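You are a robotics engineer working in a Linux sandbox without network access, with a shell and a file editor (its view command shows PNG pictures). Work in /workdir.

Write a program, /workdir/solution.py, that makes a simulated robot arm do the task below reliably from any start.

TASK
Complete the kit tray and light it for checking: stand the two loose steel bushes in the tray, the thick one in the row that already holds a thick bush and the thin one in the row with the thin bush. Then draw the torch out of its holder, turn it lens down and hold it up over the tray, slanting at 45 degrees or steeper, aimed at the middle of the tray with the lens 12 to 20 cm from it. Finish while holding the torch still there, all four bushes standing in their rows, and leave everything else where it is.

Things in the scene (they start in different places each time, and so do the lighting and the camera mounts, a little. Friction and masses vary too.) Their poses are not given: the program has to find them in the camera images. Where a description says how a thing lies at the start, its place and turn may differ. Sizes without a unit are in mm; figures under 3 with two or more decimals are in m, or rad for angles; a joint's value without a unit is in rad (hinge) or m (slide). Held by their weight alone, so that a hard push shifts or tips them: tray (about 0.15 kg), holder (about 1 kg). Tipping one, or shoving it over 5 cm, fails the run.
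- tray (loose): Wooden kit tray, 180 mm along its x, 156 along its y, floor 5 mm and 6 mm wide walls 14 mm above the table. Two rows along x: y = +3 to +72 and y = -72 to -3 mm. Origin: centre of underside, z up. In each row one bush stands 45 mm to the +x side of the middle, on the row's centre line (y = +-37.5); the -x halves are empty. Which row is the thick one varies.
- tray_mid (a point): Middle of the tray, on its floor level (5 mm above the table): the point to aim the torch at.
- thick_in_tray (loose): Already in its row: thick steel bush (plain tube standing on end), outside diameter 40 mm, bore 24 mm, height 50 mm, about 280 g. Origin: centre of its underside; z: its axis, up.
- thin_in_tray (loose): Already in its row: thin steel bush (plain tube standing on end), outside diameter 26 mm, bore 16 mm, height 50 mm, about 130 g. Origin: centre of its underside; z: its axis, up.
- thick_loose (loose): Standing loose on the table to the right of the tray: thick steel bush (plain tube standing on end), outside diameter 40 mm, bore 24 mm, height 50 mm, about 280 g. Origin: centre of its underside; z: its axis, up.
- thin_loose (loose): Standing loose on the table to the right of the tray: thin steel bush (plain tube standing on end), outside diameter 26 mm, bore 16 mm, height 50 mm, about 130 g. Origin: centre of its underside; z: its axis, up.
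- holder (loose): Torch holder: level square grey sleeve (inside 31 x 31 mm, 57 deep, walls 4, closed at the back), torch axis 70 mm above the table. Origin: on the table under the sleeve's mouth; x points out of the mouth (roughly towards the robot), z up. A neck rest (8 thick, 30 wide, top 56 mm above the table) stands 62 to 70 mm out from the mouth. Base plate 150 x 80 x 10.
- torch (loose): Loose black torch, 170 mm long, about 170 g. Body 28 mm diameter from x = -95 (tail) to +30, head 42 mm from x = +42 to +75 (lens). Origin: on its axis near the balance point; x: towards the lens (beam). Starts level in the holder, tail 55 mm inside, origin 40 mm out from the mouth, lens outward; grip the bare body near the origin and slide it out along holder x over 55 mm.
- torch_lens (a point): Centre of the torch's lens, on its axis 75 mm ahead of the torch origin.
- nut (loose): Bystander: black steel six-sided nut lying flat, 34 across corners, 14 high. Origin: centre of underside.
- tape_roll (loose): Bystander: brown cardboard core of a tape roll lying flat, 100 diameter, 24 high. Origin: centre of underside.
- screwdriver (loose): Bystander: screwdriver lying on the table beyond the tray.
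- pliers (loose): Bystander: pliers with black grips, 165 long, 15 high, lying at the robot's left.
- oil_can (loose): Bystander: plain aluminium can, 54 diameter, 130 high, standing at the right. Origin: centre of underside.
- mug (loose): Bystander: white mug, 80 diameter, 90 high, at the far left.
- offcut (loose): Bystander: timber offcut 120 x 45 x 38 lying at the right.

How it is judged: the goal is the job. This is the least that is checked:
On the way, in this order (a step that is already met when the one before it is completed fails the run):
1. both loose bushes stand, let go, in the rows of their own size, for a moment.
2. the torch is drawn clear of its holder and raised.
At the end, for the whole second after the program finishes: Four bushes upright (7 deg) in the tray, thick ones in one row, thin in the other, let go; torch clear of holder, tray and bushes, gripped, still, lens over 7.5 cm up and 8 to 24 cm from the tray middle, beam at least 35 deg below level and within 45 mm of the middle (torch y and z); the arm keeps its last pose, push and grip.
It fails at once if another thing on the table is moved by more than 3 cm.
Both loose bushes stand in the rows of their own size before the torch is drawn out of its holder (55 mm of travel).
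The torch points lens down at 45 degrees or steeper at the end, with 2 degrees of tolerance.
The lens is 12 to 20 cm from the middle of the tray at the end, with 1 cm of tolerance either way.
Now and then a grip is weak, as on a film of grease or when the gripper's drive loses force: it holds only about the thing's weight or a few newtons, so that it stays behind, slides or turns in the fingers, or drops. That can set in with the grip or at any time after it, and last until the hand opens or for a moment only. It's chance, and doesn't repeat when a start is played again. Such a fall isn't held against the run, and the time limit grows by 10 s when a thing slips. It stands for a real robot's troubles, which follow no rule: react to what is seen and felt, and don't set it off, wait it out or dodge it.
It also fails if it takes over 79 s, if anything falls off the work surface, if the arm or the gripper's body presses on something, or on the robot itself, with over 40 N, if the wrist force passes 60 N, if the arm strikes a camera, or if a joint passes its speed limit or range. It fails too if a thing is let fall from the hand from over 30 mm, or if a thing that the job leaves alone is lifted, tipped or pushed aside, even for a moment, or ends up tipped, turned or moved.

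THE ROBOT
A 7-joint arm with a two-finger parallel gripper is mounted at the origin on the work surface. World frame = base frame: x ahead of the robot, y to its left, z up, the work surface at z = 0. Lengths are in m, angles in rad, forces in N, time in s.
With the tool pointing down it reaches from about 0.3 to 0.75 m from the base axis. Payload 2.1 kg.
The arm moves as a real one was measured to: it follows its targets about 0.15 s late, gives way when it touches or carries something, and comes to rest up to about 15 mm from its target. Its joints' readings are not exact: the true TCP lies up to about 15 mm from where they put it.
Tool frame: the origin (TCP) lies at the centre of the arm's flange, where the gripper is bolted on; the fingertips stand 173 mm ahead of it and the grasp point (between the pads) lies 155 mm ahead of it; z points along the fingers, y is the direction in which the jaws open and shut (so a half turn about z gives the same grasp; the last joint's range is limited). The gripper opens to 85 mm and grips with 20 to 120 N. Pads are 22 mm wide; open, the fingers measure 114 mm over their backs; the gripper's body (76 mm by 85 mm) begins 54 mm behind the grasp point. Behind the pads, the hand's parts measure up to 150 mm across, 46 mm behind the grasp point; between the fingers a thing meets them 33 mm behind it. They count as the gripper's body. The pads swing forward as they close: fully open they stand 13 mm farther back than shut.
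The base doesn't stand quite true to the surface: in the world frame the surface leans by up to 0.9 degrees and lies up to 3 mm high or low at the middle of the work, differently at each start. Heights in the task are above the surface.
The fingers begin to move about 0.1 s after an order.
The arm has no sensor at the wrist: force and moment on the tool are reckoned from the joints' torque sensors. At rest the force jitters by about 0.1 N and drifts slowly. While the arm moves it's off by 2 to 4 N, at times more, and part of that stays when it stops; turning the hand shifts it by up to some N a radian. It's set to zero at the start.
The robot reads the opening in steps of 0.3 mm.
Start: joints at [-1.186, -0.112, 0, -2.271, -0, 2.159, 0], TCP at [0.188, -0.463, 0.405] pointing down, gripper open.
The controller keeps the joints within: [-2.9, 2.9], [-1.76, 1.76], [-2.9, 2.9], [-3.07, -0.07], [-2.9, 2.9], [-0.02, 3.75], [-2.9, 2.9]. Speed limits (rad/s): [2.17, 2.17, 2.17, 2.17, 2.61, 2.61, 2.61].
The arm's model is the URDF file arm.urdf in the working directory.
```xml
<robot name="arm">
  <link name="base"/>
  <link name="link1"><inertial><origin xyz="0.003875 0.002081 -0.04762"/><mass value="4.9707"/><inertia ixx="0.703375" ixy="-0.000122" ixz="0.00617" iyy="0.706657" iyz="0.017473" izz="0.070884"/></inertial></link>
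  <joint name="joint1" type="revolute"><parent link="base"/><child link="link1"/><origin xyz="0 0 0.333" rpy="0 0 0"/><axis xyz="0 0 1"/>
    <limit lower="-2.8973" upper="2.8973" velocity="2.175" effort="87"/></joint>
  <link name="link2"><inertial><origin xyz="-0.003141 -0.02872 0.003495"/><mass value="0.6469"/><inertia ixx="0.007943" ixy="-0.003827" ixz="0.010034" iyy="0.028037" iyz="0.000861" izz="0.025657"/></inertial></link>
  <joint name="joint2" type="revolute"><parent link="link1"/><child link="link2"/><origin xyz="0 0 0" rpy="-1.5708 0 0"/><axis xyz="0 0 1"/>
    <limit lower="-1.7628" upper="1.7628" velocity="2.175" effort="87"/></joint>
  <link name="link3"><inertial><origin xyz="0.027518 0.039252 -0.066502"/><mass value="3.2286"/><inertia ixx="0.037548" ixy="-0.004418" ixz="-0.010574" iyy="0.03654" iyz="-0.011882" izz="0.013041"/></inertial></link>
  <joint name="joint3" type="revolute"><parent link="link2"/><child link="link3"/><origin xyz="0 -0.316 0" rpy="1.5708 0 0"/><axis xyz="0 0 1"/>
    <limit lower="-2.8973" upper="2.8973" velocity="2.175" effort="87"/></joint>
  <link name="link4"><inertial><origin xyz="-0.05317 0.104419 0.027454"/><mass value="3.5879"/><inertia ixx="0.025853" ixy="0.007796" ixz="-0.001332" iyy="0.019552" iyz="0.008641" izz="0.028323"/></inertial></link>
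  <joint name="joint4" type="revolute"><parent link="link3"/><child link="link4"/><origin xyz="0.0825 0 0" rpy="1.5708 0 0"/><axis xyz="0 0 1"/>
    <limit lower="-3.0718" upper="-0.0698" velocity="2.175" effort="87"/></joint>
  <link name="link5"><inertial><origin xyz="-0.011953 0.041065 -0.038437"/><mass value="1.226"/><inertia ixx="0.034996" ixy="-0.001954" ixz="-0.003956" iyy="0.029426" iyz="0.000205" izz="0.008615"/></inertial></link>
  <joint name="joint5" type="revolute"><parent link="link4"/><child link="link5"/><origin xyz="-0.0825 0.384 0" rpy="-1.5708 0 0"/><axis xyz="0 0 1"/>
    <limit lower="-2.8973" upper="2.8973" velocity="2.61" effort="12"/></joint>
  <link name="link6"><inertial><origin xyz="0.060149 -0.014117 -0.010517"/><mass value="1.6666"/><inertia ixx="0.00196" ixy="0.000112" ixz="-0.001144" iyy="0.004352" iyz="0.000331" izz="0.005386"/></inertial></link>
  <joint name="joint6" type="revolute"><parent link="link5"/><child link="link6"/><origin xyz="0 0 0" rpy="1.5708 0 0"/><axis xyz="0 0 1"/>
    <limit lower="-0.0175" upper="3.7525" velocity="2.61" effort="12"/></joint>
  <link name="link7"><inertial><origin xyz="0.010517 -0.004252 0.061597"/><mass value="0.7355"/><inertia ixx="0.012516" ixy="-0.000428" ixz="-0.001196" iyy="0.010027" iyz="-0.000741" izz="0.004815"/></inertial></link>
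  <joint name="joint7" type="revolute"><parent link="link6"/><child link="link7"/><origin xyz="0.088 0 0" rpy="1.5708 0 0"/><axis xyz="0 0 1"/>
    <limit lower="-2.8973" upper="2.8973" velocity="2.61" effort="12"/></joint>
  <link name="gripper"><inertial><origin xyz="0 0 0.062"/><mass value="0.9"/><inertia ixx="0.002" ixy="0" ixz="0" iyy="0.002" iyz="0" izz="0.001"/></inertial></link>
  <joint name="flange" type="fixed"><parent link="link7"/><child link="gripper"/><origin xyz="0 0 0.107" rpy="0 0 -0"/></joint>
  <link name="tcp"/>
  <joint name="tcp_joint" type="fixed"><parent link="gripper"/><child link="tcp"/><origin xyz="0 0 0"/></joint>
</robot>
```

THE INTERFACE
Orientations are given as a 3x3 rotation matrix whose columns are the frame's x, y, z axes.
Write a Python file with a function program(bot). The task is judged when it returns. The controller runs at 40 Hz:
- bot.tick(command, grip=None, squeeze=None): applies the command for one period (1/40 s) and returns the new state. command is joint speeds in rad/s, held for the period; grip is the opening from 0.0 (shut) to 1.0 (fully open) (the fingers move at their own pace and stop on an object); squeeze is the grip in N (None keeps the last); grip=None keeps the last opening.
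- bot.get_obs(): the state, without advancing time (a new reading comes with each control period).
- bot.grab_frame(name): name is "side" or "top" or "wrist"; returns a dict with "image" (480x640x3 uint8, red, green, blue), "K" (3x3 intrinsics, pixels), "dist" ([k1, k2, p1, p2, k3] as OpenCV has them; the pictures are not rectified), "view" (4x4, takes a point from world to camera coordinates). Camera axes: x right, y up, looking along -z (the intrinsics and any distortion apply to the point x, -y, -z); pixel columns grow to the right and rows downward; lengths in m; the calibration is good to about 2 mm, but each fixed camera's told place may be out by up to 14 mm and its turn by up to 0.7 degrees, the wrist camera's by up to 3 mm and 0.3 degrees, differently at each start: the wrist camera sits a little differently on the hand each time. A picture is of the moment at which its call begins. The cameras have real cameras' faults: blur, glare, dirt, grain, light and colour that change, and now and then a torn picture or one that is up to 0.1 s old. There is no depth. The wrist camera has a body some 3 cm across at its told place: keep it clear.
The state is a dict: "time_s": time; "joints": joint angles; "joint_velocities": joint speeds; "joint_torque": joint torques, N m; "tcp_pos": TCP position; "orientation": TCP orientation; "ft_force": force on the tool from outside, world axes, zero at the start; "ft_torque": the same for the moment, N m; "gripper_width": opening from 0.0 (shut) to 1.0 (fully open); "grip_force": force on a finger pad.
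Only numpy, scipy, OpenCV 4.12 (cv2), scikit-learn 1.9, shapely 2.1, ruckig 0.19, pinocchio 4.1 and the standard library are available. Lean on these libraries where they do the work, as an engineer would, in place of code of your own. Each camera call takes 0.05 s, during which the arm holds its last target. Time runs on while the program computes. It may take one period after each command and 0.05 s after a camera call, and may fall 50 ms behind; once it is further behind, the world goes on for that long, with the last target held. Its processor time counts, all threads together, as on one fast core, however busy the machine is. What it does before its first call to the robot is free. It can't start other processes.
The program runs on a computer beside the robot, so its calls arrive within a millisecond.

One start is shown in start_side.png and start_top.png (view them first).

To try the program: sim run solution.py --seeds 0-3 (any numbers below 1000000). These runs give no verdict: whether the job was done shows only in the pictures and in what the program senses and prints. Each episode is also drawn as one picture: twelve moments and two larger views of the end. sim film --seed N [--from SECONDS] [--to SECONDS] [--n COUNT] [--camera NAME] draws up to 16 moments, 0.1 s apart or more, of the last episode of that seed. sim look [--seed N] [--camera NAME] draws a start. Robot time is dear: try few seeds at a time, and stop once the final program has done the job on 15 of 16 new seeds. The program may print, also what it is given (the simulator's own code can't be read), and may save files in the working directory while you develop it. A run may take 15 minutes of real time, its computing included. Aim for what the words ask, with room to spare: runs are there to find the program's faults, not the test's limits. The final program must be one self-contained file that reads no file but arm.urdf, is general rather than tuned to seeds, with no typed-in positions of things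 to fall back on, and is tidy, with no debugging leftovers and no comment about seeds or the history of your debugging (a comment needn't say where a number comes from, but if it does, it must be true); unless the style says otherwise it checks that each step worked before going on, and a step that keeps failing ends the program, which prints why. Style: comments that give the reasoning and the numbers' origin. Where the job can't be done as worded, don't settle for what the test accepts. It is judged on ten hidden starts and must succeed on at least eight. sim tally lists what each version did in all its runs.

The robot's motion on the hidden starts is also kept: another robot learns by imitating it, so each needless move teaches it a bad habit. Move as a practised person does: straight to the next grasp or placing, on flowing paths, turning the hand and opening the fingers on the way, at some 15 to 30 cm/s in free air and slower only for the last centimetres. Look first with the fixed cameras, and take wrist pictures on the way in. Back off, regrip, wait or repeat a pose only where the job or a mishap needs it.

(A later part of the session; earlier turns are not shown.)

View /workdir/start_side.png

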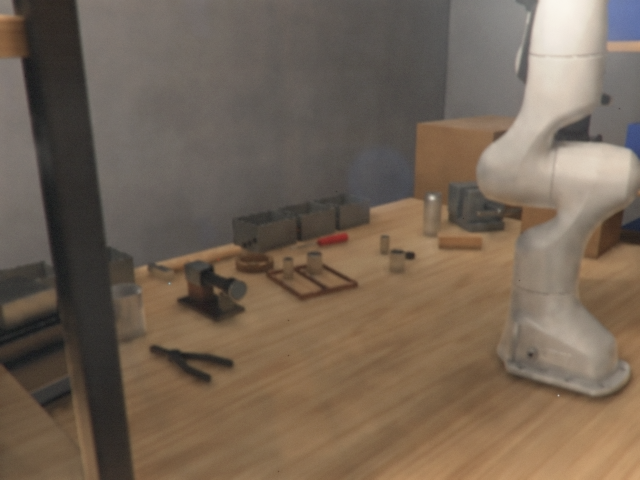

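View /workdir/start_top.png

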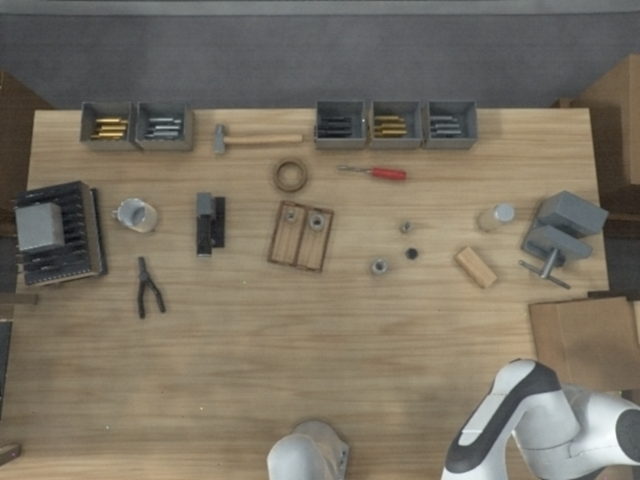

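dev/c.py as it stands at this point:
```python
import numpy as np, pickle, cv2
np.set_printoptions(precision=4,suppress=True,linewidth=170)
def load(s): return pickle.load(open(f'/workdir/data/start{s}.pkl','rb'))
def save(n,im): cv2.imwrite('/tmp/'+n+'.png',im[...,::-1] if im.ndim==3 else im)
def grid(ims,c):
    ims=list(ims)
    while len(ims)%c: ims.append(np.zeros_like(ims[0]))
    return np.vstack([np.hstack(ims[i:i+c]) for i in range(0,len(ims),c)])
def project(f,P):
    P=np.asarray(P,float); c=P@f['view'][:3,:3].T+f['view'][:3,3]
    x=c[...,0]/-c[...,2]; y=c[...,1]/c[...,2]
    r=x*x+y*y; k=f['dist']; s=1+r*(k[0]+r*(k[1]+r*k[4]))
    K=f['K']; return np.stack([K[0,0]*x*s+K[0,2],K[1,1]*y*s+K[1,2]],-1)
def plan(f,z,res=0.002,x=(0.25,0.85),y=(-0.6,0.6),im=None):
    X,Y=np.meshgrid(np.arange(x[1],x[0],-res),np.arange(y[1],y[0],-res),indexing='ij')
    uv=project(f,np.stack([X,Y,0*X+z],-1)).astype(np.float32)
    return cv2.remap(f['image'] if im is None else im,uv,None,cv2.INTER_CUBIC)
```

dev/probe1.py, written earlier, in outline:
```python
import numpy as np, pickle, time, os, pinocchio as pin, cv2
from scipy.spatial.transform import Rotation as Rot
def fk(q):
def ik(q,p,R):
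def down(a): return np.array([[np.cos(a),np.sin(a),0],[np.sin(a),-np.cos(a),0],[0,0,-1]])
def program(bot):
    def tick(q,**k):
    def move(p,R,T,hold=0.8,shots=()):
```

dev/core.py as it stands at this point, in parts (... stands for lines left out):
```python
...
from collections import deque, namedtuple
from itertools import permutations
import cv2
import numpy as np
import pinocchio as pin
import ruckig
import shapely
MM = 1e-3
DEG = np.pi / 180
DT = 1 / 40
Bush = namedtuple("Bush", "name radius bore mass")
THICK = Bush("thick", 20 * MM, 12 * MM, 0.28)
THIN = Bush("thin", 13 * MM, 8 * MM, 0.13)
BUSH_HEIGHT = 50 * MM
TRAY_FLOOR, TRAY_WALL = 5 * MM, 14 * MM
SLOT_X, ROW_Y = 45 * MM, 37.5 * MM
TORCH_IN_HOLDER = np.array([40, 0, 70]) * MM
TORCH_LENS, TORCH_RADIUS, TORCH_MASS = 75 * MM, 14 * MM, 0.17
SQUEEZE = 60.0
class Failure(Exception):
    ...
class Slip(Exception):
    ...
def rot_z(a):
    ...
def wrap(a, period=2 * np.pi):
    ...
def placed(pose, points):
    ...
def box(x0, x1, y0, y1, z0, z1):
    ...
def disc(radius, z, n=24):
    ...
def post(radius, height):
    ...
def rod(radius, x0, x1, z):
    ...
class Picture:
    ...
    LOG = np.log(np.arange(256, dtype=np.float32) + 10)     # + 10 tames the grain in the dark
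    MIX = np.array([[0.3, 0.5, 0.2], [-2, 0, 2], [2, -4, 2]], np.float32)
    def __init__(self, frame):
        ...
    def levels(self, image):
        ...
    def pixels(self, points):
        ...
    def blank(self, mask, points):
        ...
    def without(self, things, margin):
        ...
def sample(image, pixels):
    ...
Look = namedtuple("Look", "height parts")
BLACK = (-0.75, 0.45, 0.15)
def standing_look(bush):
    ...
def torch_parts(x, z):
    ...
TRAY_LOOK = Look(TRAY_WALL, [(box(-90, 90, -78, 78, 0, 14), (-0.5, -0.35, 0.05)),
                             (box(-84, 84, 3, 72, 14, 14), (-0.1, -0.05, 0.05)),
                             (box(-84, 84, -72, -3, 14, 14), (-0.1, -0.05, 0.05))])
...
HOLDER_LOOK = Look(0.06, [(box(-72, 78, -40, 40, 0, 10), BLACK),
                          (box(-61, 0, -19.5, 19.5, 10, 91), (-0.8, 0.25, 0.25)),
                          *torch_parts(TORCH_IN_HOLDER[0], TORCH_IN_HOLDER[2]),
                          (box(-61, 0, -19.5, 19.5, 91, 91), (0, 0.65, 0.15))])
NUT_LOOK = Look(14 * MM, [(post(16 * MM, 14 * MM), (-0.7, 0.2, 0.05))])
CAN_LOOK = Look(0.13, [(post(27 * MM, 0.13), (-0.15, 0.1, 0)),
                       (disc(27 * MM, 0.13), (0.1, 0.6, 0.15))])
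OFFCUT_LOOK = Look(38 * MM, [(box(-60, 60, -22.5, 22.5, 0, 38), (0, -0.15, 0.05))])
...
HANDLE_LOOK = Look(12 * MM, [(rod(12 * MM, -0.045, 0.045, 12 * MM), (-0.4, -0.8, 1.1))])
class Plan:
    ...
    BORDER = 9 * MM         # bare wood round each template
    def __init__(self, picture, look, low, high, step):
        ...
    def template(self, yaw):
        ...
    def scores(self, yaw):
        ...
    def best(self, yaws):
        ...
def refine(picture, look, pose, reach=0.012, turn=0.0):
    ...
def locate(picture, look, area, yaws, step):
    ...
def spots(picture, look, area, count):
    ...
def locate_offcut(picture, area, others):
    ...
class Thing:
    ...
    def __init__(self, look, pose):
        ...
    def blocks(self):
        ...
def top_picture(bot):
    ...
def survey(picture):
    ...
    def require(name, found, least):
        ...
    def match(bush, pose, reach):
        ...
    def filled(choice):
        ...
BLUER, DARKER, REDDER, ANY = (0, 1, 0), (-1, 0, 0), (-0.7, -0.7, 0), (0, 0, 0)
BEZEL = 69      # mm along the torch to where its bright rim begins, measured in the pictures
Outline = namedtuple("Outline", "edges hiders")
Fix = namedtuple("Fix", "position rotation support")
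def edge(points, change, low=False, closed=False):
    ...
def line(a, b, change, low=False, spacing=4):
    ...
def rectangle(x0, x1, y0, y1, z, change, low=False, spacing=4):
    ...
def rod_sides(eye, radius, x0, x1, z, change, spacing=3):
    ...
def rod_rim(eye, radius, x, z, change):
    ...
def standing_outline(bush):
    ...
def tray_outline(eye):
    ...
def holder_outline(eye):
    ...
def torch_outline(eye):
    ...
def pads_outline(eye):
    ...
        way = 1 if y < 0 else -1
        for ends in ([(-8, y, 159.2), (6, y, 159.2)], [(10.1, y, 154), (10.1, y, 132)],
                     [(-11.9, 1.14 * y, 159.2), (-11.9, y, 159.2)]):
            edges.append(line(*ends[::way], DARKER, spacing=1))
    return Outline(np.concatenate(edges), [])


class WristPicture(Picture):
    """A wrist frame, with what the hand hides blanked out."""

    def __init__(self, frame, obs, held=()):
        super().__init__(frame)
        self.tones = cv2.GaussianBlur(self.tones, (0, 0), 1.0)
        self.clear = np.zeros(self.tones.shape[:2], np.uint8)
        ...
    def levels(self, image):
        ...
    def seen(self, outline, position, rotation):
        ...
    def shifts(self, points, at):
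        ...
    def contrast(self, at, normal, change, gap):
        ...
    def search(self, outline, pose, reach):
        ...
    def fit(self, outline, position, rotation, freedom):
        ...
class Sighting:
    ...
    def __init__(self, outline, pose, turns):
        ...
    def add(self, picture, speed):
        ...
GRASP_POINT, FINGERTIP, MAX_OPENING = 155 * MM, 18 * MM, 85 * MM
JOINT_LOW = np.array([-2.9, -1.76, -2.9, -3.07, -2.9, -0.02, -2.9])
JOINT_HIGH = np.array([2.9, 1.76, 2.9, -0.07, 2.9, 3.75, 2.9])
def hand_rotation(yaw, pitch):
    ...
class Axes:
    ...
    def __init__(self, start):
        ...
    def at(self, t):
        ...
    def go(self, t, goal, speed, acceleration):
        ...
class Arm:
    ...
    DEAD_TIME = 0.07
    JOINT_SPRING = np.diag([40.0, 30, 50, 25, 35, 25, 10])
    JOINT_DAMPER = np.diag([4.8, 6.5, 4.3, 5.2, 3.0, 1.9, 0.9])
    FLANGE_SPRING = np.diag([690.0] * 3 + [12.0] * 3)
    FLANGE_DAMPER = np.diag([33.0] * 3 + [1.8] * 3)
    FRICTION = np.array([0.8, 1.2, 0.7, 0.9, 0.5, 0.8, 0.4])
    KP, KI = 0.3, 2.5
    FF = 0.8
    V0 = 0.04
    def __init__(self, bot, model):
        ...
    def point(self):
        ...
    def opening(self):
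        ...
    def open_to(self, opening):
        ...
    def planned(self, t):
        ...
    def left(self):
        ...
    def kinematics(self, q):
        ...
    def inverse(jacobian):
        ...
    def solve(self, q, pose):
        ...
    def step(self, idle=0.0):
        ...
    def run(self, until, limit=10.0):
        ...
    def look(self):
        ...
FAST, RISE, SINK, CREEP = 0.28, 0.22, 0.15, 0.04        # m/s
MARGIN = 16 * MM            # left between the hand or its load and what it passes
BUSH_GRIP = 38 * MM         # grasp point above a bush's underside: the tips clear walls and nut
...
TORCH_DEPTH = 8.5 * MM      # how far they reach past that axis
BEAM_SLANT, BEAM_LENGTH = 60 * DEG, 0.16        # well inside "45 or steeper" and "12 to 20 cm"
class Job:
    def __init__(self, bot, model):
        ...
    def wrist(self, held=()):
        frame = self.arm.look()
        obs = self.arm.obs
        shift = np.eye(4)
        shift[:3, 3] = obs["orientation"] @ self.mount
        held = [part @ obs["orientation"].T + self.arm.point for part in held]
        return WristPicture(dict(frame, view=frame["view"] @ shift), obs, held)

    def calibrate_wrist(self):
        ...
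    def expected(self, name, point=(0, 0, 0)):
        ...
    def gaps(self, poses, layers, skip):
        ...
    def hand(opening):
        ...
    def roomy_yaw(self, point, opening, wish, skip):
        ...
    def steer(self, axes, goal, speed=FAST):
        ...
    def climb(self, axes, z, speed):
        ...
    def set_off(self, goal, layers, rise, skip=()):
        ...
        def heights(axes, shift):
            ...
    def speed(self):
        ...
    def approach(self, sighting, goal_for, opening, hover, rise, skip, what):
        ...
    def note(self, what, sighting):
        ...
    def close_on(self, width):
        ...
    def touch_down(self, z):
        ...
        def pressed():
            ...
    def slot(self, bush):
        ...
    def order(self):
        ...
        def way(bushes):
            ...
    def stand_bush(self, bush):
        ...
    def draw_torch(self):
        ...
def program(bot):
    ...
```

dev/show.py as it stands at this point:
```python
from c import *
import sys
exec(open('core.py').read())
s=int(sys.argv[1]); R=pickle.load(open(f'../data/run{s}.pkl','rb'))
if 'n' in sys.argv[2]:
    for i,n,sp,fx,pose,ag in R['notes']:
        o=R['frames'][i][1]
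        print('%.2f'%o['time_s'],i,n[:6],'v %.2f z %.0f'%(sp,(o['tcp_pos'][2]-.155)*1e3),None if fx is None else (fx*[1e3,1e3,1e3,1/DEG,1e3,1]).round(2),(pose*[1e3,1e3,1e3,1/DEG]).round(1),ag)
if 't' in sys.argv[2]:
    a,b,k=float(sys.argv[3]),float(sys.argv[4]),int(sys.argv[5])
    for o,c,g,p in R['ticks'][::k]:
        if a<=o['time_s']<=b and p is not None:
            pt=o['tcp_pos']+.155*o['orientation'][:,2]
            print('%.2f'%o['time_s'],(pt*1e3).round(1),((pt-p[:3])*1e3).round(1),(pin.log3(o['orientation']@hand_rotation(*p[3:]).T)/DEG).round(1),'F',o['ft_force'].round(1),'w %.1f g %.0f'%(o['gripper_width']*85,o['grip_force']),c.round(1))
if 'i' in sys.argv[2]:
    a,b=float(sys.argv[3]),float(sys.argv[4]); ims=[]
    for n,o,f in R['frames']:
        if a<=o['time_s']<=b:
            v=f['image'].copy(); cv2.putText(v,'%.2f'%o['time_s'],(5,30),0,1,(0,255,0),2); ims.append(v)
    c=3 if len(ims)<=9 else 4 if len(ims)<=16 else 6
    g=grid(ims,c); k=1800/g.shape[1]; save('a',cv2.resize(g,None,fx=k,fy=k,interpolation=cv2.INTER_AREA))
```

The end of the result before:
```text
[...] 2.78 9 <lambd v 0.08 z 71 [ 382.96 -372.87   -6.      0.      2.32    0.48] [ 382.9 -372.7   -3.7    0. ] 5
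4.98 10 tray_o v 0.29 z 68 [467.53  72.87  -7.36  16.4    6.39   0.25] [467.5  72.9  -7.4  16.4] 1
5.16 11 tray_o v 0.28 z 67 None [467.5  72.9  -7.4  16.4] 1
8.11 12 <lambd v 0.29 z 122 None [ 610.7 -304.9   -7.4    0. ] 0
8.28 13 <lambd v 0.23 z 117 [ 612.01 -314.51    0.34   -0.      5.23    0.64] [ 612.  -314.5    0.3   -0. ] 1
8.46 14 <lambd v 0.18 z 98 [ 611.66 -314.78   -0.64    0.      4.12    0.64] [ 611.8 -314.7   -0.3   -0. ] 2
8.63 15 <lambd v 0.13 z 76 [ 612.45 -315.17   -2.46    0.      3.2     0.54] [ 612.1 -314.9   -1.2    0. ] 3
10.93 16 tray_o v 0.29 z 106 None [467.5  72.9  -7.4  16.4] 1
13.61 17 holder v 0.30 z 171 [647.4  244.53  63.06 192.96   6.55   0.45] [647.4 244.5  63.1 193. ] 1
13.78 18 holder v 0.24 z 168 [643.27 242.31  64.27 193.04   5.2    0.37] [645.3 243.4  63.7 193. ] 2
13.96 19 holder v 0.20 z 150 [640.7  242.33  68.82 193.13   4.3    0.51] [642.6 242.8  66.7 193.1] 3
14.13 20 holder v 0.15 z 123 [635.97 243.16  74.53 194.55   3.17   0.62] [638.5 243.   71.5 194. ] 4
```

```bash
cd /workdir/dev; cat > rep.py <<'E'
from c import *
def pic(R,i,G,held=()):
    n,o,f=R['frames'][i]; sh=np.eye(4); sh[:3,3]=o['orientation']@R['mount']
    return G['WristPicture'](dict(f,view=f['view']@sh),o,held),f['image'],o
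def over(P,im,ol,x,box=None,k=2):
    v=cv2.resize(im,None,fx=k,fy=k,interpolation=cv2.INTER_CUBIC)
    v[cv2.resize(P.clear,None,fx=k,fy=k)==0]//=2
    if x:
        for a in P.seen(ol,x.position,x.rotation)[1]: cv2.circle(v,tuple(np.rint(((a+.5)*k-.5)*16).astype(int)),20,(0,255,0),-1,shift=4)
    return v if box is None else v[box[2]*k:box[3]*k,box[0]*k:box[1]*k]
E
python3 - <<'E'
from rep import *
exec(open('core.py').read())
out=[]
for s in (0,1):
    R=pickle.load(open(f'../data/run{s}.pkl','rb'))
    for i,n,sp,fx,pose,ag in R['notes']:
        if n[:6]=='holder':
            P,im,o=pic(R,i,globals()); x=P.fit(holder_outline,fx[:3],rot_z(fx[3]),[.03,.03,.015,.012,.012,.06]); print(s,i,fx[:3],x.position,x.support)
            c=int(P.pixels(x.position)[0]); c=min(max(c,110),530)
            out.append(over(P,im,holder_outline,x,(c-110,c+110,20,480)))
save('a',grid(out,4))
E
```

View /tmp/a.png

```text
0 16 [0.5535 0.3051 0.0802] [0.5535 0.3051 0.0802] 0.38692367
0 17 [0.5536 0.3048 0.0818] [0.5536 0.305  0.0817] 0.3192145
0 18 [0.5533 0.3037 0.0799] [0.5533 0.3038 0.0799] 0.43177107
0 19 [0.5529 0.3047 0.0807] [0.5529 0.3047 0.0806] 0.50620735
1 17 [0.6474 0.2445 0.0631] [0.6478 0.2445 0.0622] 0.44517198
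1 18 [0.6433 0.2423 0.0643] [0.6428 0.2423 0.0666] 0.37474218
1 19 [0.6407 0.2423 0.0688] [0.6407 0.2423 0.0689] 0.50649065
1 20 [0.636  0.2432 0.0745] [0.636  0.2431 0.0745] 0.62393296
```

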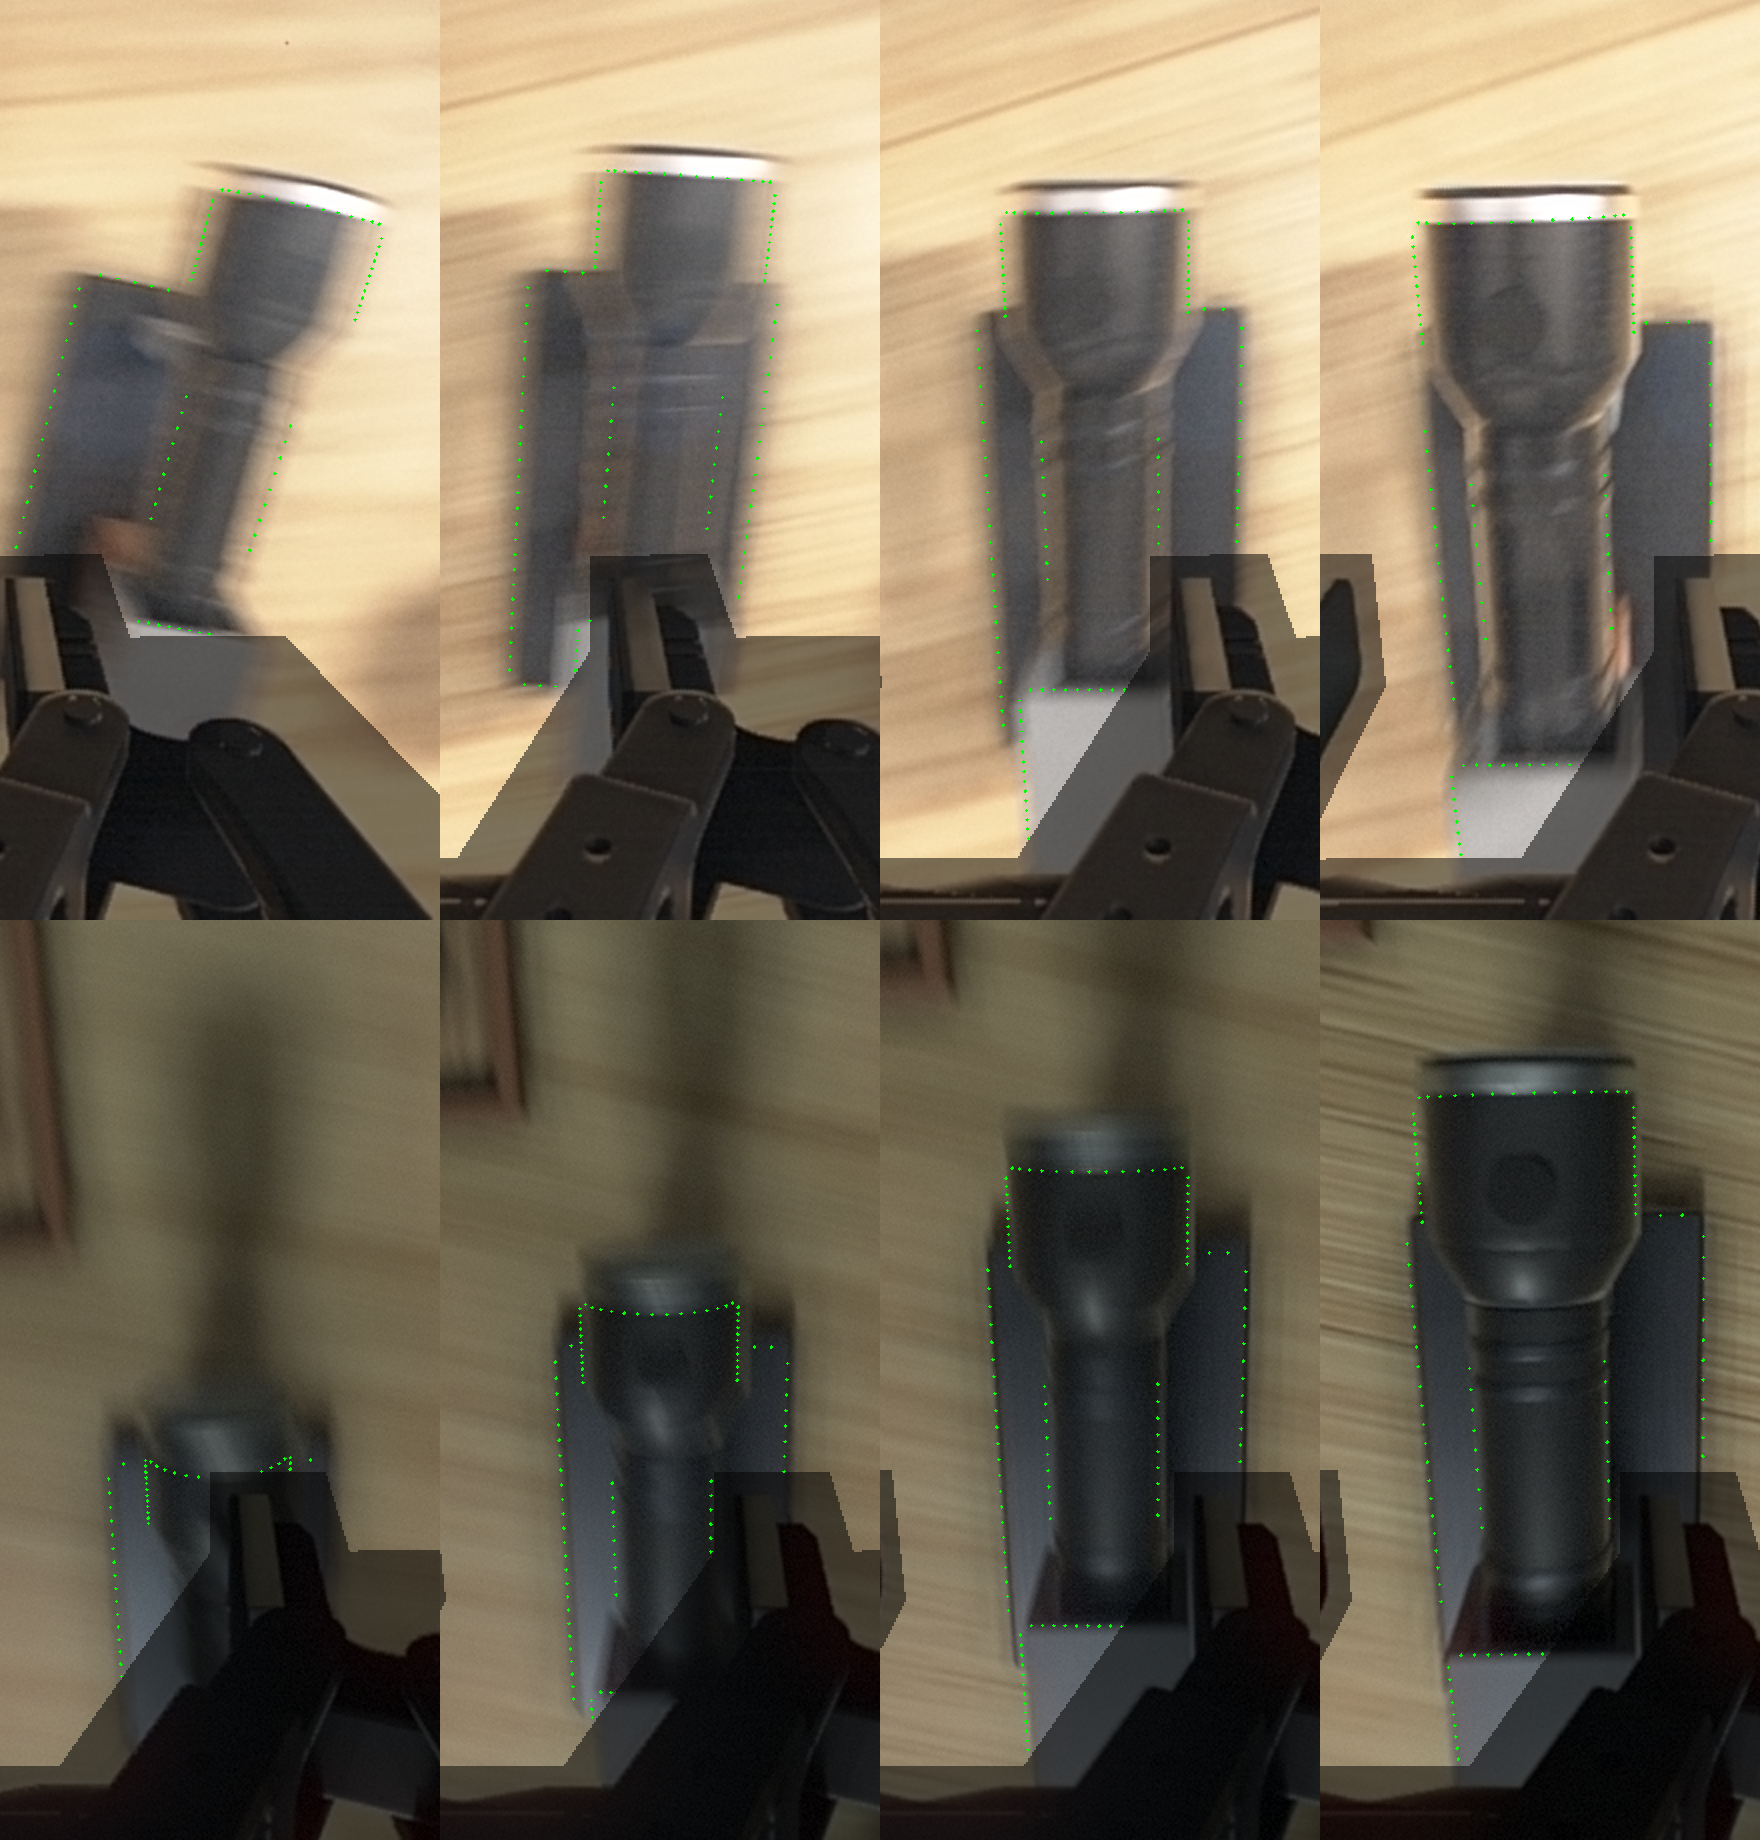

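```bash
cd /workdir/dev; cat > ident2.py <<'E'
from c import *
from probe1 import *
from scipy.optimize import least_squares
from scipy.signal import lfilter
for s in (0,1):
    R=pickle.load(open(f'../data/run{s}.pkl','rb')); L=R['ticks']
    t=np.array([o['time_s'] for o,*_ in L]); Q=np.array([o['joints'] for o,*_ in L]); V=np.array([o['joint_velocities'] for o,*_ in L])
    QT=Q[0]+np.cumsum([l[1] for l in L],0)/40
    A=np.gradient(V,t,axis=0)
    tt=np.c_[t-0.025+1e-6,t].ravel(); qq=np.stack([np.vstack([QT[:1],QT[:-1]]),QT],1).reshape(-1,7)
    Js=np.array([pin.computeFrameJacobian(M,D,q,F,pin.LOCAL_WORLD_ALIGNED).copy() for q in Q])
    I=np.array([pin.rnea(M,D,Q[i],V[i],A[i]).copy()-pin.computeGeneralizedGravity(M,D,Q[i]) for i in range(len(t))])
    Kq=np.array([40,30,50,25,35,25,10.])
    G=np.array([o['grip_force'] for o,*_ in L]); W=np.array([o['gripper_width'] for o,*_ in L])
    load=np.where(G>20,np.where(W>.4,.28,np.where(W>.3,.17,.13)),0)
    ok=(abs(V)>0.03)&(t<15.8)[:,None]
    tf=np.arange(t[0],t[-1],.005); qf=np.stack([np.interp(tf,tt,qq[:,j]) for j in range(7)],1)
    def res(x):
        d=x[0]; a=np.exp(-.005/abs(x[27])); f=lfilter([1-a],[1,-a],qf-qf[0],axis=0)+qf[0]
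        qt=np.stack([np.interp(t-d,tf,f[:,j]) for j in range(7)],1)
        e=qt-Q; kx=np.r_[[x[1]]*3,[x[2]]*3]; dx=np.r_[[x[3]]*3,[x[4]]*3]
        w=kx*np.einsum('nij,nj->ni',Js,e)-dx*np.einsum('nij,nj->ni',Js,V); w[:,2]-=9.81*(load+x[28])
        u=Kq*e+np.einsum('nij,ni->nj',Js,w)-x[5:12]*V-I-x[26]*A-x[12:19]*np.sign(V)-x[19:26]
        return np.r_[u[ok],0.3*x[19:26]]
    x=np.r_[0.03,750,15,37,2,4,6,5,5,3,2,1,np.ones(7)*.5,np.zeros(7),0.1,0.03,0]
    r=least_squares(res,x,loss='soft_l1',f_scale=0.2,x_scale=abs(x)+0.1); x=r.x
    print(x[:5],x[5:12],x[12:19],x[19:26],x[26:],np.std(r.fun),sep='\n')
E
python3 ident2.py; python3 show.py 1 t 5.5 6.4 1 | cut -c1-120;  python3 show.py 1 t 11.6 12.3 1 | cut -c1-120; python3 show.py 1 t 14.4 16.5 2 | cut -c1-120
```

```text
[  0.057  690.2104  13.8965  28.905    1.8498]
[4.0333 6.5943 4.532  4.8187 2.8029 1.9262 0.7959]
[0.885  1.1083 0.7161 0.9764 0.7673 0.8453 0.4858]
[ 0.0671  0.2462  0.0134 -0.4425  0.0576 -0.3011  0.0619]
[0.0534 0.0227 0.1717]
0.2389410854371738
[  0.0571 665.2879  12.2602  28.9336   1.6169]
[4.7616 6.2399 4.5692 5.3113 3.2063 1.861  0.874 ]
[0.7341 1.0718 0.7544 0.7628 0.7358 0.8466 0.4471]
[ 0.065  -0.3249  0.0533 -0.0159  0.0303 -0.2078  0.0428]
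[0.0662 0.0201 0.0492]
0.31576949120612957
5.51 [428.   15.3  65.3] [-2.8  0.5  0.7] [ 0.3  0.3 -0.4] F [ 2.1  7.6 -0.1] w 25.0 g 59 [ 0.3  0.3 -0.3  0.1 -0.4  0.3
5.53 [428.6  18.1  64.1] [-2.7  0.8  1.1] [ 0.3  0.2 -0.4] F [ 3.2  7.9 -0.6] w 25.0 g 59 [ 0.2  0.3 -0.3  0.1 -0.4  0.2
5.56 [429.4  20.5  62.6] [-2.4  1.1  1.5] [ 0.3  0.1 -0.4] F [1.7 7.1 0.2] w 25.0 g 59 [ 0.2  0.2 -0.2  0.1 -0.4  0.2  0
5.58 [430.2  22.6  60.8] [-2.   1.5  1.9] [ 0.3 -0.  -0.4] F [0.9 6.7 0. ] w 25.0 g 59 [ 0.2  0.2 -0.2  0.  -0.4  0.2  0
5.61 [431.1  24.2  58.8] [-1.6  1.9  2.2] [ 0.3 -0.1 -0.4] F [ 2.   8.  -0.9] w 25.0 g 59 [ 0.2  0.1 -0.2 -0.  -0.3  0.2
5.63 [432.   25.4  56.5] [-1.2  2.2  2.4] [ 0.3 -0.2 -0.4] F [2.2 7.1 0.4] w 25.0 g 59 [ 0.1 -0.  -0.1 -0.1 -0.2  0.1  0
5.66 [432.8  26.1  54.2] [-0.9  2.3  2.6] [ 0.3 -0.3 -0.3] F [2.1 8.6 0.2] w 25.0 g 59 [ 0.1 -0.1 -0.1 -0.1 -0.2  0.1  0
5.68 [433.6  26.4  51.8] [-0.5  2.3  6.6] [ 0.3 -0.3 -0.3] F [2.3 8.3 0.2] w 25.0 g 59 [-0.1  0.8 -0.   0.2  0.1  0.3 -0
5.71 [434.3  26.4  49.3] [-0.3  2.2  4.2] [ 0.3 -0.4 -0.3] F [ 2.9  7.  -1.5] w 25.0 g 59 [ 0.2 -1.  -0.  -0.4 -0.1 -0.3
5.73 [434.8  26.2  47. ] [-0.1  2.   2.2] [ 0.3 -0.4 -0.3] F [2.4 8.5 0.8] w 25.0 g 59 [-0.1 -0.1  0.  -0.1  0.1 -0.  -0
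5.76 [435.   25.9  44.6] [0.  1.7 1.6] [ 0.3 -0.3 -0.3] F [3.8 6.9 0.2] w 25.0 g 59 [-0.1 -0.1  0.1 -0.1  0.1 -0.  -0.1]
5.78 [435.1  25.5  42.4] [0.1 1.3 0.9] [ 0.3 -0.3 -0.3] F [ 2.3  6.1 -1.9] w 25.0 g 59 [-0.1 -0.1  0.2 -0.1  0.2 -0.2 -0
5.81 [435.   25.1  40.5] [0.1 0.9 0.1] [ 0.3 -0.3 -0.3] F [ 2.3  6.5 -2.6] w 25.0 g 59 [-0.1 -0.2  0.2 -0.1  0.3 -0.4 -0
5.83 [435.   24.8  39.1] [ 0.   0.6 -0.7] [ 0.3 -0.2 -0.3] F [ 2.9  7.9 -1.8] w 25.0 g 59 [-0.1 -0.2  0.2 -0.1  0.4 -0.4
5.86 [434.9  24.5  38.1] [-0.1  0.3 -1.4] [ 0.3 -0.2 -0.3] F [ 2.3  6.3 -1.7] w 25.0 g 59 [-0.1 -0.2  0.2 -0.   0.3 -0.3
5.88 [434.7  24.3  37.6] [-0.3  0.1 -2. ] [ 0.4 -0.1 -0.3] F [ 1.6  7.6 -2.2] w 25.0 g 59 [-0.1 -0.1  0.1  0.   0.2 -0.2
5.91 [434.6  24.3  37.5] [-0.3  0.1 -2.4] [ 0.4 -0.1 -0.3] F [ 0.9  7.9 -1.7] w 25.0 g 59 [-0.1  0.   0.1  0.   0.1 -0.1
5.93 [434.8  24.3  37.7] [-0.2  0.1 -2.6] [ 0.3 -0.2 -0.3] F [ 1.6  8.9 -0.9] w 25.0 g 59 [-0.   0.2 -0.   0.1  0.   0. 
5.96 [435.   24.2  38. ] [ 0.1  0.  -2.7] [ 0.3 -0.2 -0.3] F [ 0.8  8.  -1.4] w 25.0 g 59 [ 0.   0.3 -0.1  0.1 -0.1  0.2
5.98 [435.3  24.1  38.5] [ 0.4 -0.1 -2.8] [ 0.3 -0.3 -0.3] F [ 0.   7.1 -1.3] w 25.0 g 59 [ 0.1  0.4 -0.2  0.1 -0.3  0.4
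6.01 [435.6  24.   38.9] [ 0.7 -0.1 -2.7] [ 0.3 -0.3 -0.3] F [ 1.2  7.3 -1.5] w 25.0 g 59 [ 0.2  0.4 -0.2  0.1 -0.3  0.4
6.03 [435.8  24.   39.2] [ 0.9 -0.2 -2.6] [ 0.3 -0.4 -0.3] F [ 2.5  7.  -0.3] w 25.0 g 59 [ 0.2  0.2 -0.2  0.1 -0.3  0.3
6.06 [436.   23.9  39.4] [ 1.  -0.3 -2.4] [ 0.3 -0.4 -0.3] F [ 3.2  7.1 -0.5] w 25.0 g 59 [ 0.2  0.1 -0.2  0.  -0.3  0.2
6.08 [435.9  23.9  39.4] [ 1.  -0.3 -2.2] [ 0.3 -0.4 -0.3] F [ 2.9  7.3 -0.7] w 25.0 g 59 [ 0.1  0.1 -0.1  0.  -0.2  0.2
6.11 [435.8  24.   39.2] [ 0.9 -0.2 -1.7] [ 0.3 -0.4 -0.3] F [ 2.8  7.5 -1.3] w 25.0 g 59 [ 0.1  0.1 -0.1  0.  -0.2  0.1
6.13 [435.7  24.   39. ] [ 0.7 -0.1 -1.2] [ 0.3 -0.3 -0.3] F [ 1.9  7.4 -1.6] w 25.0 g 59 [ 0.1  0.1 -0.1  0.  -0.2  0.1
6.16 [435.4  24.2  38.6] [ 0.5 -0.  -0.6] [ 0.3 -0.3 -0.3] F [ 2.   7.4 -1.4] w 25.0 g 59 [ 0.1  0.2 -0.1  0.  -0.2  0.1
6.18 [435.2  24.3  38.2] [ 0.2  0.1 -0. ] [ 0.3 -0.2 -0.3] F [ 1.6  6.8 -1.5] w 25.0 g 59 [ 0.1  0.2 -0.1  0.  -0.2  0.1
6.21 [434.9  24.5  37.7] [-0.   0.3  0.5] [ 0.3 -0.2 -0.2] F [ 1.3  7.5 -0.6] w 25.0 g 59 [ 0.1  0.2 -0.1  0.  -0.2  0.1
6.23 [434.7  24.6  37.1] [-0.2  0.4  0.9] [ 0.3 -0.2 -0.2] F [ 2.   7.9 -0.6] w 25.0 g 59 [ 0.1  0.2 -0.1  0.  -0.1  0.1
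6.26 [434.6  24.7  36.5] [-0.3  0.5  1.2] [ 0.3 -0.2 -0.2] F [ 1.6  8.1 -0.6] w 25.0 g 59 [ 0.1  0.1 -0.1  0.  -0.1  0.1
6.28 [434.7  24.7  35.9] [-0.2  0.6  1.7] [ 0.2 -0.2 -0.2] F [-7.8  8.4 26.6] w 25.0 g 61 [ 0.1  0.1 -0.1  0.  -0.1  0.1
6.31 [435.3  24.7  36.1] [0.3 0.5 2.9] [ 0.2 -0.3 -0.2] F [1.4 7.4 3. ] w 25.0 g 59 [ 0.1  0.1 -0.1  0.  -0.1  0.1  0.1]
6.33 [435.7  24.6  36.1] [0.7 0.5 3.8] [ 0.1 -0.4 -0.2] F [-0.7  8.2  9.8] w 25.0 g 60 [ 0.1  0.2 -0.1  0.  -0.1  0.1  0
6.36 [436.   24.6  36.1] [1.1 0.4 6.6] [ 0.1 -0.4 -0.2] F [-0.8  7.8 10.3] w 25.0 g 60 [-0.4 -1.   0.5 -0.4  0.7 -0.8 -0
6.38 [436.3  24.5  36.1] [1.3 0.4 6.6] [ 0.  -0.5 -0.2] F [-1.   7.3 11.1] w 25.0 g 60 [-0.2 -0.4  0.2 -0.1  0.3 -0.4 -0
11.61 [413.3  97.7  54.2] [-0.7  1.8  0. ] [ 0.3  0.  -0.3] F [ 2.4  8.2 -2.1] w 38.8 g 60 [ 0.1 -0.1 -0.1 -0.1 -0.1  0.
11.63 [413.1  97.8  50.7] [-0.7  1.7  4.7] [ 0.3 -0.  -0.3] F [ 2.   8.  -2.4] w 38.8 g 60 [-0.1  1.  -0.   0.3  0.1  0.
11.66 [413.   97.7  47.5] [-0.8  1.6  1.5] [ 0.3 -0.  -0.2] F [ 2.1  7.  -2.5] w 38.8 g 60 [ 0.1 -1.2  0.  -0.4 -0.1 -0.
11.68 [412.9  97.4  44.6] [-0.9  1.3 -0.9] [ 0.3 -0.1 -0.2] F [ 1.7  7.  -3.1] w 38.8 g 60 [-0.1 -0.1  0.1 -0.1  0.1 -0.
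11.71 [412.6  97.   42.1] [-1.1  0.9 -1.4] [ 0.3 -0.  -0.2] F [ 2.9  6.9 -2.1] w 38.8 g 60 [-0.1 -0.1  0.1 -0.   0.1 -0.
11.73 [412.6  96.7  40. ] [-1.2  0.6 -1.9] [ 0.3 -0.  -0.2] F [-17.6   4.6  70.4] w 38.8 g 67 [-0.1 -0.2  0.1 -0.   0.3 
11.76 [414.3  96.6  40.7] [ 0.5  0.5 -0.3] [ 0.3 -0.3 -0.2] F [ 3.2  7.9 -2.1] w 38.8 g 61 [-0.1 -0.3  0.2 -0.1  0.4 -0.
11.78 [415.6  96.6  41.3] [1.8 0.5 0.9] [ 0.3 -0.4 -0.2] F [ 1.6  6.3 -1.6] w 38.8 g 60 [-0.1 -0.2  0.1 -0.1  0.3 -0.4 -
11.81 [416.3  96.6  41.7] [2.5 0.5 1.5] [ 0.3 -0.5 -0.2] F [ 1.8  6.2 -2.2] w 38.8 g 61 [-0.1 -0.1  0.1 -0.   0.3 -0.3 -
11.83 [416.6  96.6  41.8] [2.8 0.5 1.5] [ 0.3 -0.5 -0.2] F [ 2.   5.9 -1.4] w 38.8 g 61 [-0.1 -0.   0.1 -0.   0.2 -0.2 -
11.86 [416.6  96.7  41.9] [2.8 0.5 1.1] [ 0.3 -0.5 -0.2] F [ 0.8  5.9 -2.2] w 38.8 g 61 [-0.1  0.   0.1  0.   0.1 -0.1 -
11.88 [416.6  96.7  41.9] [2.8 0.5 0.5] [ 0.3 -0.5 -0.2] F [ 1.5  6.  -2.4] w 38.8 g 61 [-0.   0.1  0.   0.1  0.1 -0.  -
11.91 [416.5  96.6  41.8] [ 2.7  0.5 -0.1] [ 0.3 -0.5 -0.2] F [ 1.8  6.2 -2.3] w 38.8 g 61 [-0.   0.2 -0.   0.1 -0.   0.
11.93 [416.4  96.6  41.8] [ 2.6  0.5 -0.8] [ 0.3 -0.5 -0.2] F [ 1.8  6.1 -1.9] w 38.8 g 61 [ 0.   0.3 -0.1  0.1 -0.1  0.
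11.96 [416.2  96.6  41.7] [ 2.5  0.4 -1.5] [ 0.3 -0.4 -0.2] F [ 2.3  6.4 -1.7] w 38.8 g 61 [ 0.1  0.4 -0.1  0.1 -0.3  0.
11.98 [416.   96.5  41.6] [ 2.2  0.4 -2.1] [ 0.3 -0.4 -0.2] F [ 2.   6.2 -2. ] w 38.8 g 61 [ 0.1  0.4 -0.2  0.1 -0.3  0.
12.01 [415.8  96.4  41.5] [ 2.   0.3 -2.4] [ 0.2 -0.4 -0.2] F [ 2.4  6.4 -2.6] w 38.8 g 61 [ 0.1  0.2 -0.1  0.  -0.3  0.
12.03 [415.6  96.4  41.5] [ 1.9  0.3 -2.5] [ 0.2 -0.4 -0.2] F [ 2.6  5.8 -2.1] w 38.8 g 61 [ 0.1  0.1 -0.1  0.  -0.2  0.
12.06 [415.5  96.4  41.3] [ 1.7  0.3 -2.3] [ 0.2 -0.3 -0.2] F [ 2.3  6.3 -1.2] w 38.8 g 61 [ 0.1  0.1 -0.1  0.  -0.2  0.
12.08 [415.3  96.4  41.1] [ 1.5  0.3 -1.9] [ 0.2 -0.3 -0.2] F [ 2.7  6.4 -1.2] w 38.8 g 61 [ 0.1  0.1 -0.1  0.  -0.2  0.
12.11 [415.   96.4  40.7] [ 1.3  0.3 -1.4] [ 0.2 -0.2 -0.2] F [ 2.6  6.6 -2.1] w 38.8 g 61 [ 0.1  0.1 -0.1  0.  -0.1  0.
12.13 [414.9  96.4  40.4] [ 1.1  0.3 -0.8] [ 0.2 -0.2 -0.2] F [ 1.1  5.9 10.2] w 38.8 g 61 [ 0.1  0.2 -0.1  0.  -0.1  0.
12.16 [415.1  96.4  40.5] [1.3 0.2 0.3] [ 0.2 -0.2 -0.2] F [3.1 7.  3. ] w 38.8 g 61 [ 0.1  0.2 -0.1  0.  -0.1  0.2  0.1
12.18 [415.1  96.4  40.4] [1.3 0.2 1.3] [ 0.2 -0.2 -0.2] F [2.2 7.  4. ] w 38.8 g 61 [ 0.1  0.2 -0.1  0.  -0.1  0.1  0.1
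12.21 [415.1  96.4  40.4] [1.3 0.3 2.3] [ 0.2 -0.2 -0.2] F [2.1 7.3 5.1] w 38.8 g 61 [ 0.1  0.2 -0.1  0.  -0.1  0.1  0.1
12.23 [415.1  96.4  40.4] [1.3 0.3 3.3] [ 0.2 -0.3 -0.1] F [0.7 7.8 7.3] w 38.8 g 61 [ 0.1  0.2 -0.1  0.  -0.1  0.1  0.1
12.26 [415.2  96.4  40.4] [1.4 0.3 6. ] [ 0.1 -0.3 -0.1] F [0.3 7.2 9.3] w 38.8 g 61 [-0.3 -0.9  0.4 -0.3  0.6 -0.8 -0.7
12.28 [415.2  96.5  40.4] [1.4 0.3 6. ] [ 0.1 -0.3 -0.1] F [-0.4  7.4 11.2] w 38.8 g 61 [-0.1 -0.4  0.2 -0.1  0.3 -0.4 -
14.43 [640.1 243.1  87.7] [1.1 0.4 0.2] [ 0.   0.2 -0.2] F [ 1.7  8.8 -1.3] w 55.8 g 0 [ 0.   0.1 -0.   0.   0.  -0.   0
14.48 [638.7 243.1  84.7] [0.2 0.1 0.9] [ 0.   0.2 -0.2] F [ 1.2  8.3 -0.7] w 55.8 g 0 [-0.   0.1  0.   0.1  0.  -0.1 -0
14.53 [637.9 242.9  83.2] [-0.6 -0.1  1.3] [ 0.1  0.2 -0.2] F [2.6 9.  0.1] w 55.8 g 0 [-0.   0.   0.   0.1  0.  -0.1 -0
14.58 [637.5 242.7  82.6] [-1.  -0.4  1.5] [ 0.   0.2 -0.2] F [3.1 9.2 0.4] w 55.8 g 0 [ 0.   0.   0.   0.   0.  -0.1 -0
14.63 [637.5 242.5  82.6] [-1.  -0.5  1.6] [ 0.   0.2 -0.2] F [3.3 9.5 0.7] w 55.8 g 0 [ 0.  0. -0.  0. -0. -0. -0.]
14.68 [637.5 242.4  82.6] [-1.  -0.6  1.5] [ 0.   0.2 -0.2] F [3.1 9.6 0.7] w 55.8 g 0 [ 0.  0. -0.  0. -0.  0. -0.]
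14.73 [637.5 242.4  82.5] [-1.  -0.6  1.5] [ 0.   0.2 -0.2] F [3.3 9.5 0.9] w 50.3 g 0 [ 0.  0. -0.  0. -0.  0. -0.]
14.78 [637.5 242.4  82.5] [-1.  -0.6  1.5] [ 0.   0.2 -0.2] F [3.2 9.3 0.9] w 42.7 g 0 [ 0.  0. -0.  0. -0.  0. -0.]
14.83 [637.5 242.4  82.4] [-1.  -0.6  1.4] [ 0.   0.2 -0.2] F [3.3 9.7 0.8] w 35.5 g 0 [ 0.  0. -0.  0. -0.  0. -0.]
14.88 [637.4 242.5  82.3] [-1.1 -0.6  1.3] [ 0.   0.2 -0.2] F [ 1.1 12.2  0.8] w 27.9 g 2 [ 0.  0. -0.  0. -0.  0. -0.]
14.93 [637.4 242.9  82.5] [-1.1 -0.1  1.5] [-0.   0.2 -0.1] F [0.7 9.  3.6] w 25.9 g 59 [-0.  0. -0.  0. -0.  0. -0.]
15.08 [637.3 242.9  82.5] [-0.8  0.   1.1] [-0.   0.2 -0.1] F [1.9 8.4 3.4] w 25.9 g 59 [-0.1 -0.9  0.  -1.4  0.   0.8  
15.13 [637.  242.8  82.6] [-0.   0.2  0.7] [-0.   0.2 -0.1] F [2.4 8.  3. ] w 25.9 g 59 [-0.1 -0.5  0.  -0.8  0.   0.4  
15.18 [636.2 242.7  82.5] [1.6 0.7 0.5] [-0.   0.1 -0.1] F [4.8 8.8 2.7] w 25.9 g 59 [-0.1 -0.7  0.1 -1.2  0.1  0.6  0.1
15.28 [629.7 241.8  82.6] [4.3 2.  0.5] [ 0.1 -0.2  0.1] F [4.2 9.8 2.3] w 25.9 g 59 [-0.  -0.3  0.  -0.5  0.   0.2  0. 
15.33 [624.1 240.7  82.7] [4.3 2.3 0.7] [ 0.  -0.3  0.3] F [4.4 8.2 0.4] w 25.9 g 59 [-0.  -0.3  0.  -0.5  0.   0.2  0. 
15.43 [610.9 237.3  82.6] [2.7 1.8 0.6] [-0.2 -0.3  0.5] F [5.  9.2 1.5] w 25.9 g 59 [-0.  -0.6  0.  -0.9  0.1  0.4  0. 
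15.48 [604.1 235.3  82.7] [1.8 1.2 0.6] [-0.3 -0.3  0.6] F [2.6 9.  0.1] w 25.9 g 59 [-0.  -0.3  0.  -0.5  0.1  0.2  0. 
15.53 [597.7 233.2  82.6] [1.2 0.5 0.5] [-0.4 -0.3  0.6] F [ 3.4  9.6 -0.2] w 25.9 g 59 [-0.  -0.6  0.  -0.9  0.1  0.4  
15.63 [586.  229.4  82.4] [ 1.1 -0.3  0.3] [-0.5 -0.4  0.7] F [ 3.4  8.4 -0.3] w 25.9 g 59 [-0.  -0.3  0.  -0.4  0.1  0.
15.68 [580.5 227.9  82.3] [ 1.4 -0.4  0.3] [-0.5 -0.5  0.8] F [ 3.2 10.3 -1. ] w 25.9 g 59 [-0.  -0.2  0.  -0.3  0.1  0.
15.78 [569.4 224.9  82. ] [ 1.8 -0.6 -0. ] [-0.6 -0.5  0.7] F [ 3.2  8.9 -1.2] w 25.9 g 59 [ 0.  -0.   0.  -0.1  0.1  0.
15.83 [564.4 223.6  81.9] [ 1.9 -0.6 -0.1] [-0.5 -0.5  0.7] F [ 1.6  8.1 -0.5] w 25.9 g 59 [ 0.   0.1 -0.   0.1 -0.  -0.
15.88 [560.5 222.5  81.9] [ 1.8 -0.8 -0.1] [-0.5 -0.5  0.7] F [ 2.4  9.1 -0.4] w 25.9 g 59 [ 0.  -0.1 -0.   0.   0.  -0.
15.93 [557.6 221.6  81.9] [ 1.4 -1.  -0.1] [-0.6 -0.5  0.8] F [1.8 8.6 0.4] w 25.9 g 59 [ 0.  -0.2  0.   0.1  0.1 -0.5 -
15.98 [556.1 221.1  82. ] [ 0.9 -1.3 -0.2] [-0.6 -0.5  0.8] F [ 1.3  8.  -1.5] w 25.9 g 59 [-0.  -0.2  0.   0.1  0.1 -0.
16.03 [555.6 221.   82.6] [ 0.7 -1.3 -0.3] [-0.6 -0.5  0.7] F [ 0.4  7.5 -2. ] w 25.9 g 59 [-0.1 -0.3  0.1  0.1  0.2 -0.
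16.08 [556.1 221.4  84.1] [ 1.2 -1.  -0.9] [-0.4 -0.6  0.6] F [ 2.6  7.6 -2.9] w 25.9 g 59 [-0.1 -0.2  0.1  0.1  0.2 -0.
16.13 [556.6 221.7  86.9] [ 1.7 -0.6 -1.9] [-0.3 -0.7  0.4] F [ 2.1  7.9 -5. ] w 25.9 g 59 [-0.1 -0.2  0.1  0.1  0.1 -0.
16.18 [556.6 221.8  91.3] [ 1.7 -0.6 -3.2] [-0.2 -0.7  0.1] F [ 0.8  8.8 -3.8] w 25.9 g 59 [-0.  -0.2  0.   0.1  0.1 -0.
16.23 [556.2 221.4  97.2] [ 1.3 -0.9 -4.2] [-0.2 -0.6 -0.1] F [ 1.8  8.7 -3.8] w 25.9 g 59 [-0.  -0.2  0.   0.1  0.1 -0.
16.28 [555.7 221.1 104.3] [ 0.9 -1.2 -4.4] [-0.2 -0.5 -0.4] F [ 2.5  8.3 -3.8] w 25.9 g 59 [-0.  -0.3  0.   0.1  0.1 -0.
16.33 [555.4 221.1 112.4] [ 0.5 -1.2 -3.8] [-0.3 -0.4 -0.5] F [ 2.   6.7 -3.5] w 25.9 g 59 [-0.  -0.7  0.  -0.1  0.2 -0.
16.43 [555.1 221.7 130.5] [ 0.2 -0.5 -0.7] [-0.2 -0.3 -0.6] F [ 2.   9.4 -2.8] w 25.9 g 59 [-0.  -0.6 -0.  -0.4  0.1  0.
16.48 [555.  221.8 139.4] [ 0.1 -0.3  0.7] [-0.2 -0.3 -0.6] F [ 2.7  8.4 -4. ] w 25.9 g 59 [-0.  -0.6 -0.1 -0.5  0.1  0.
```

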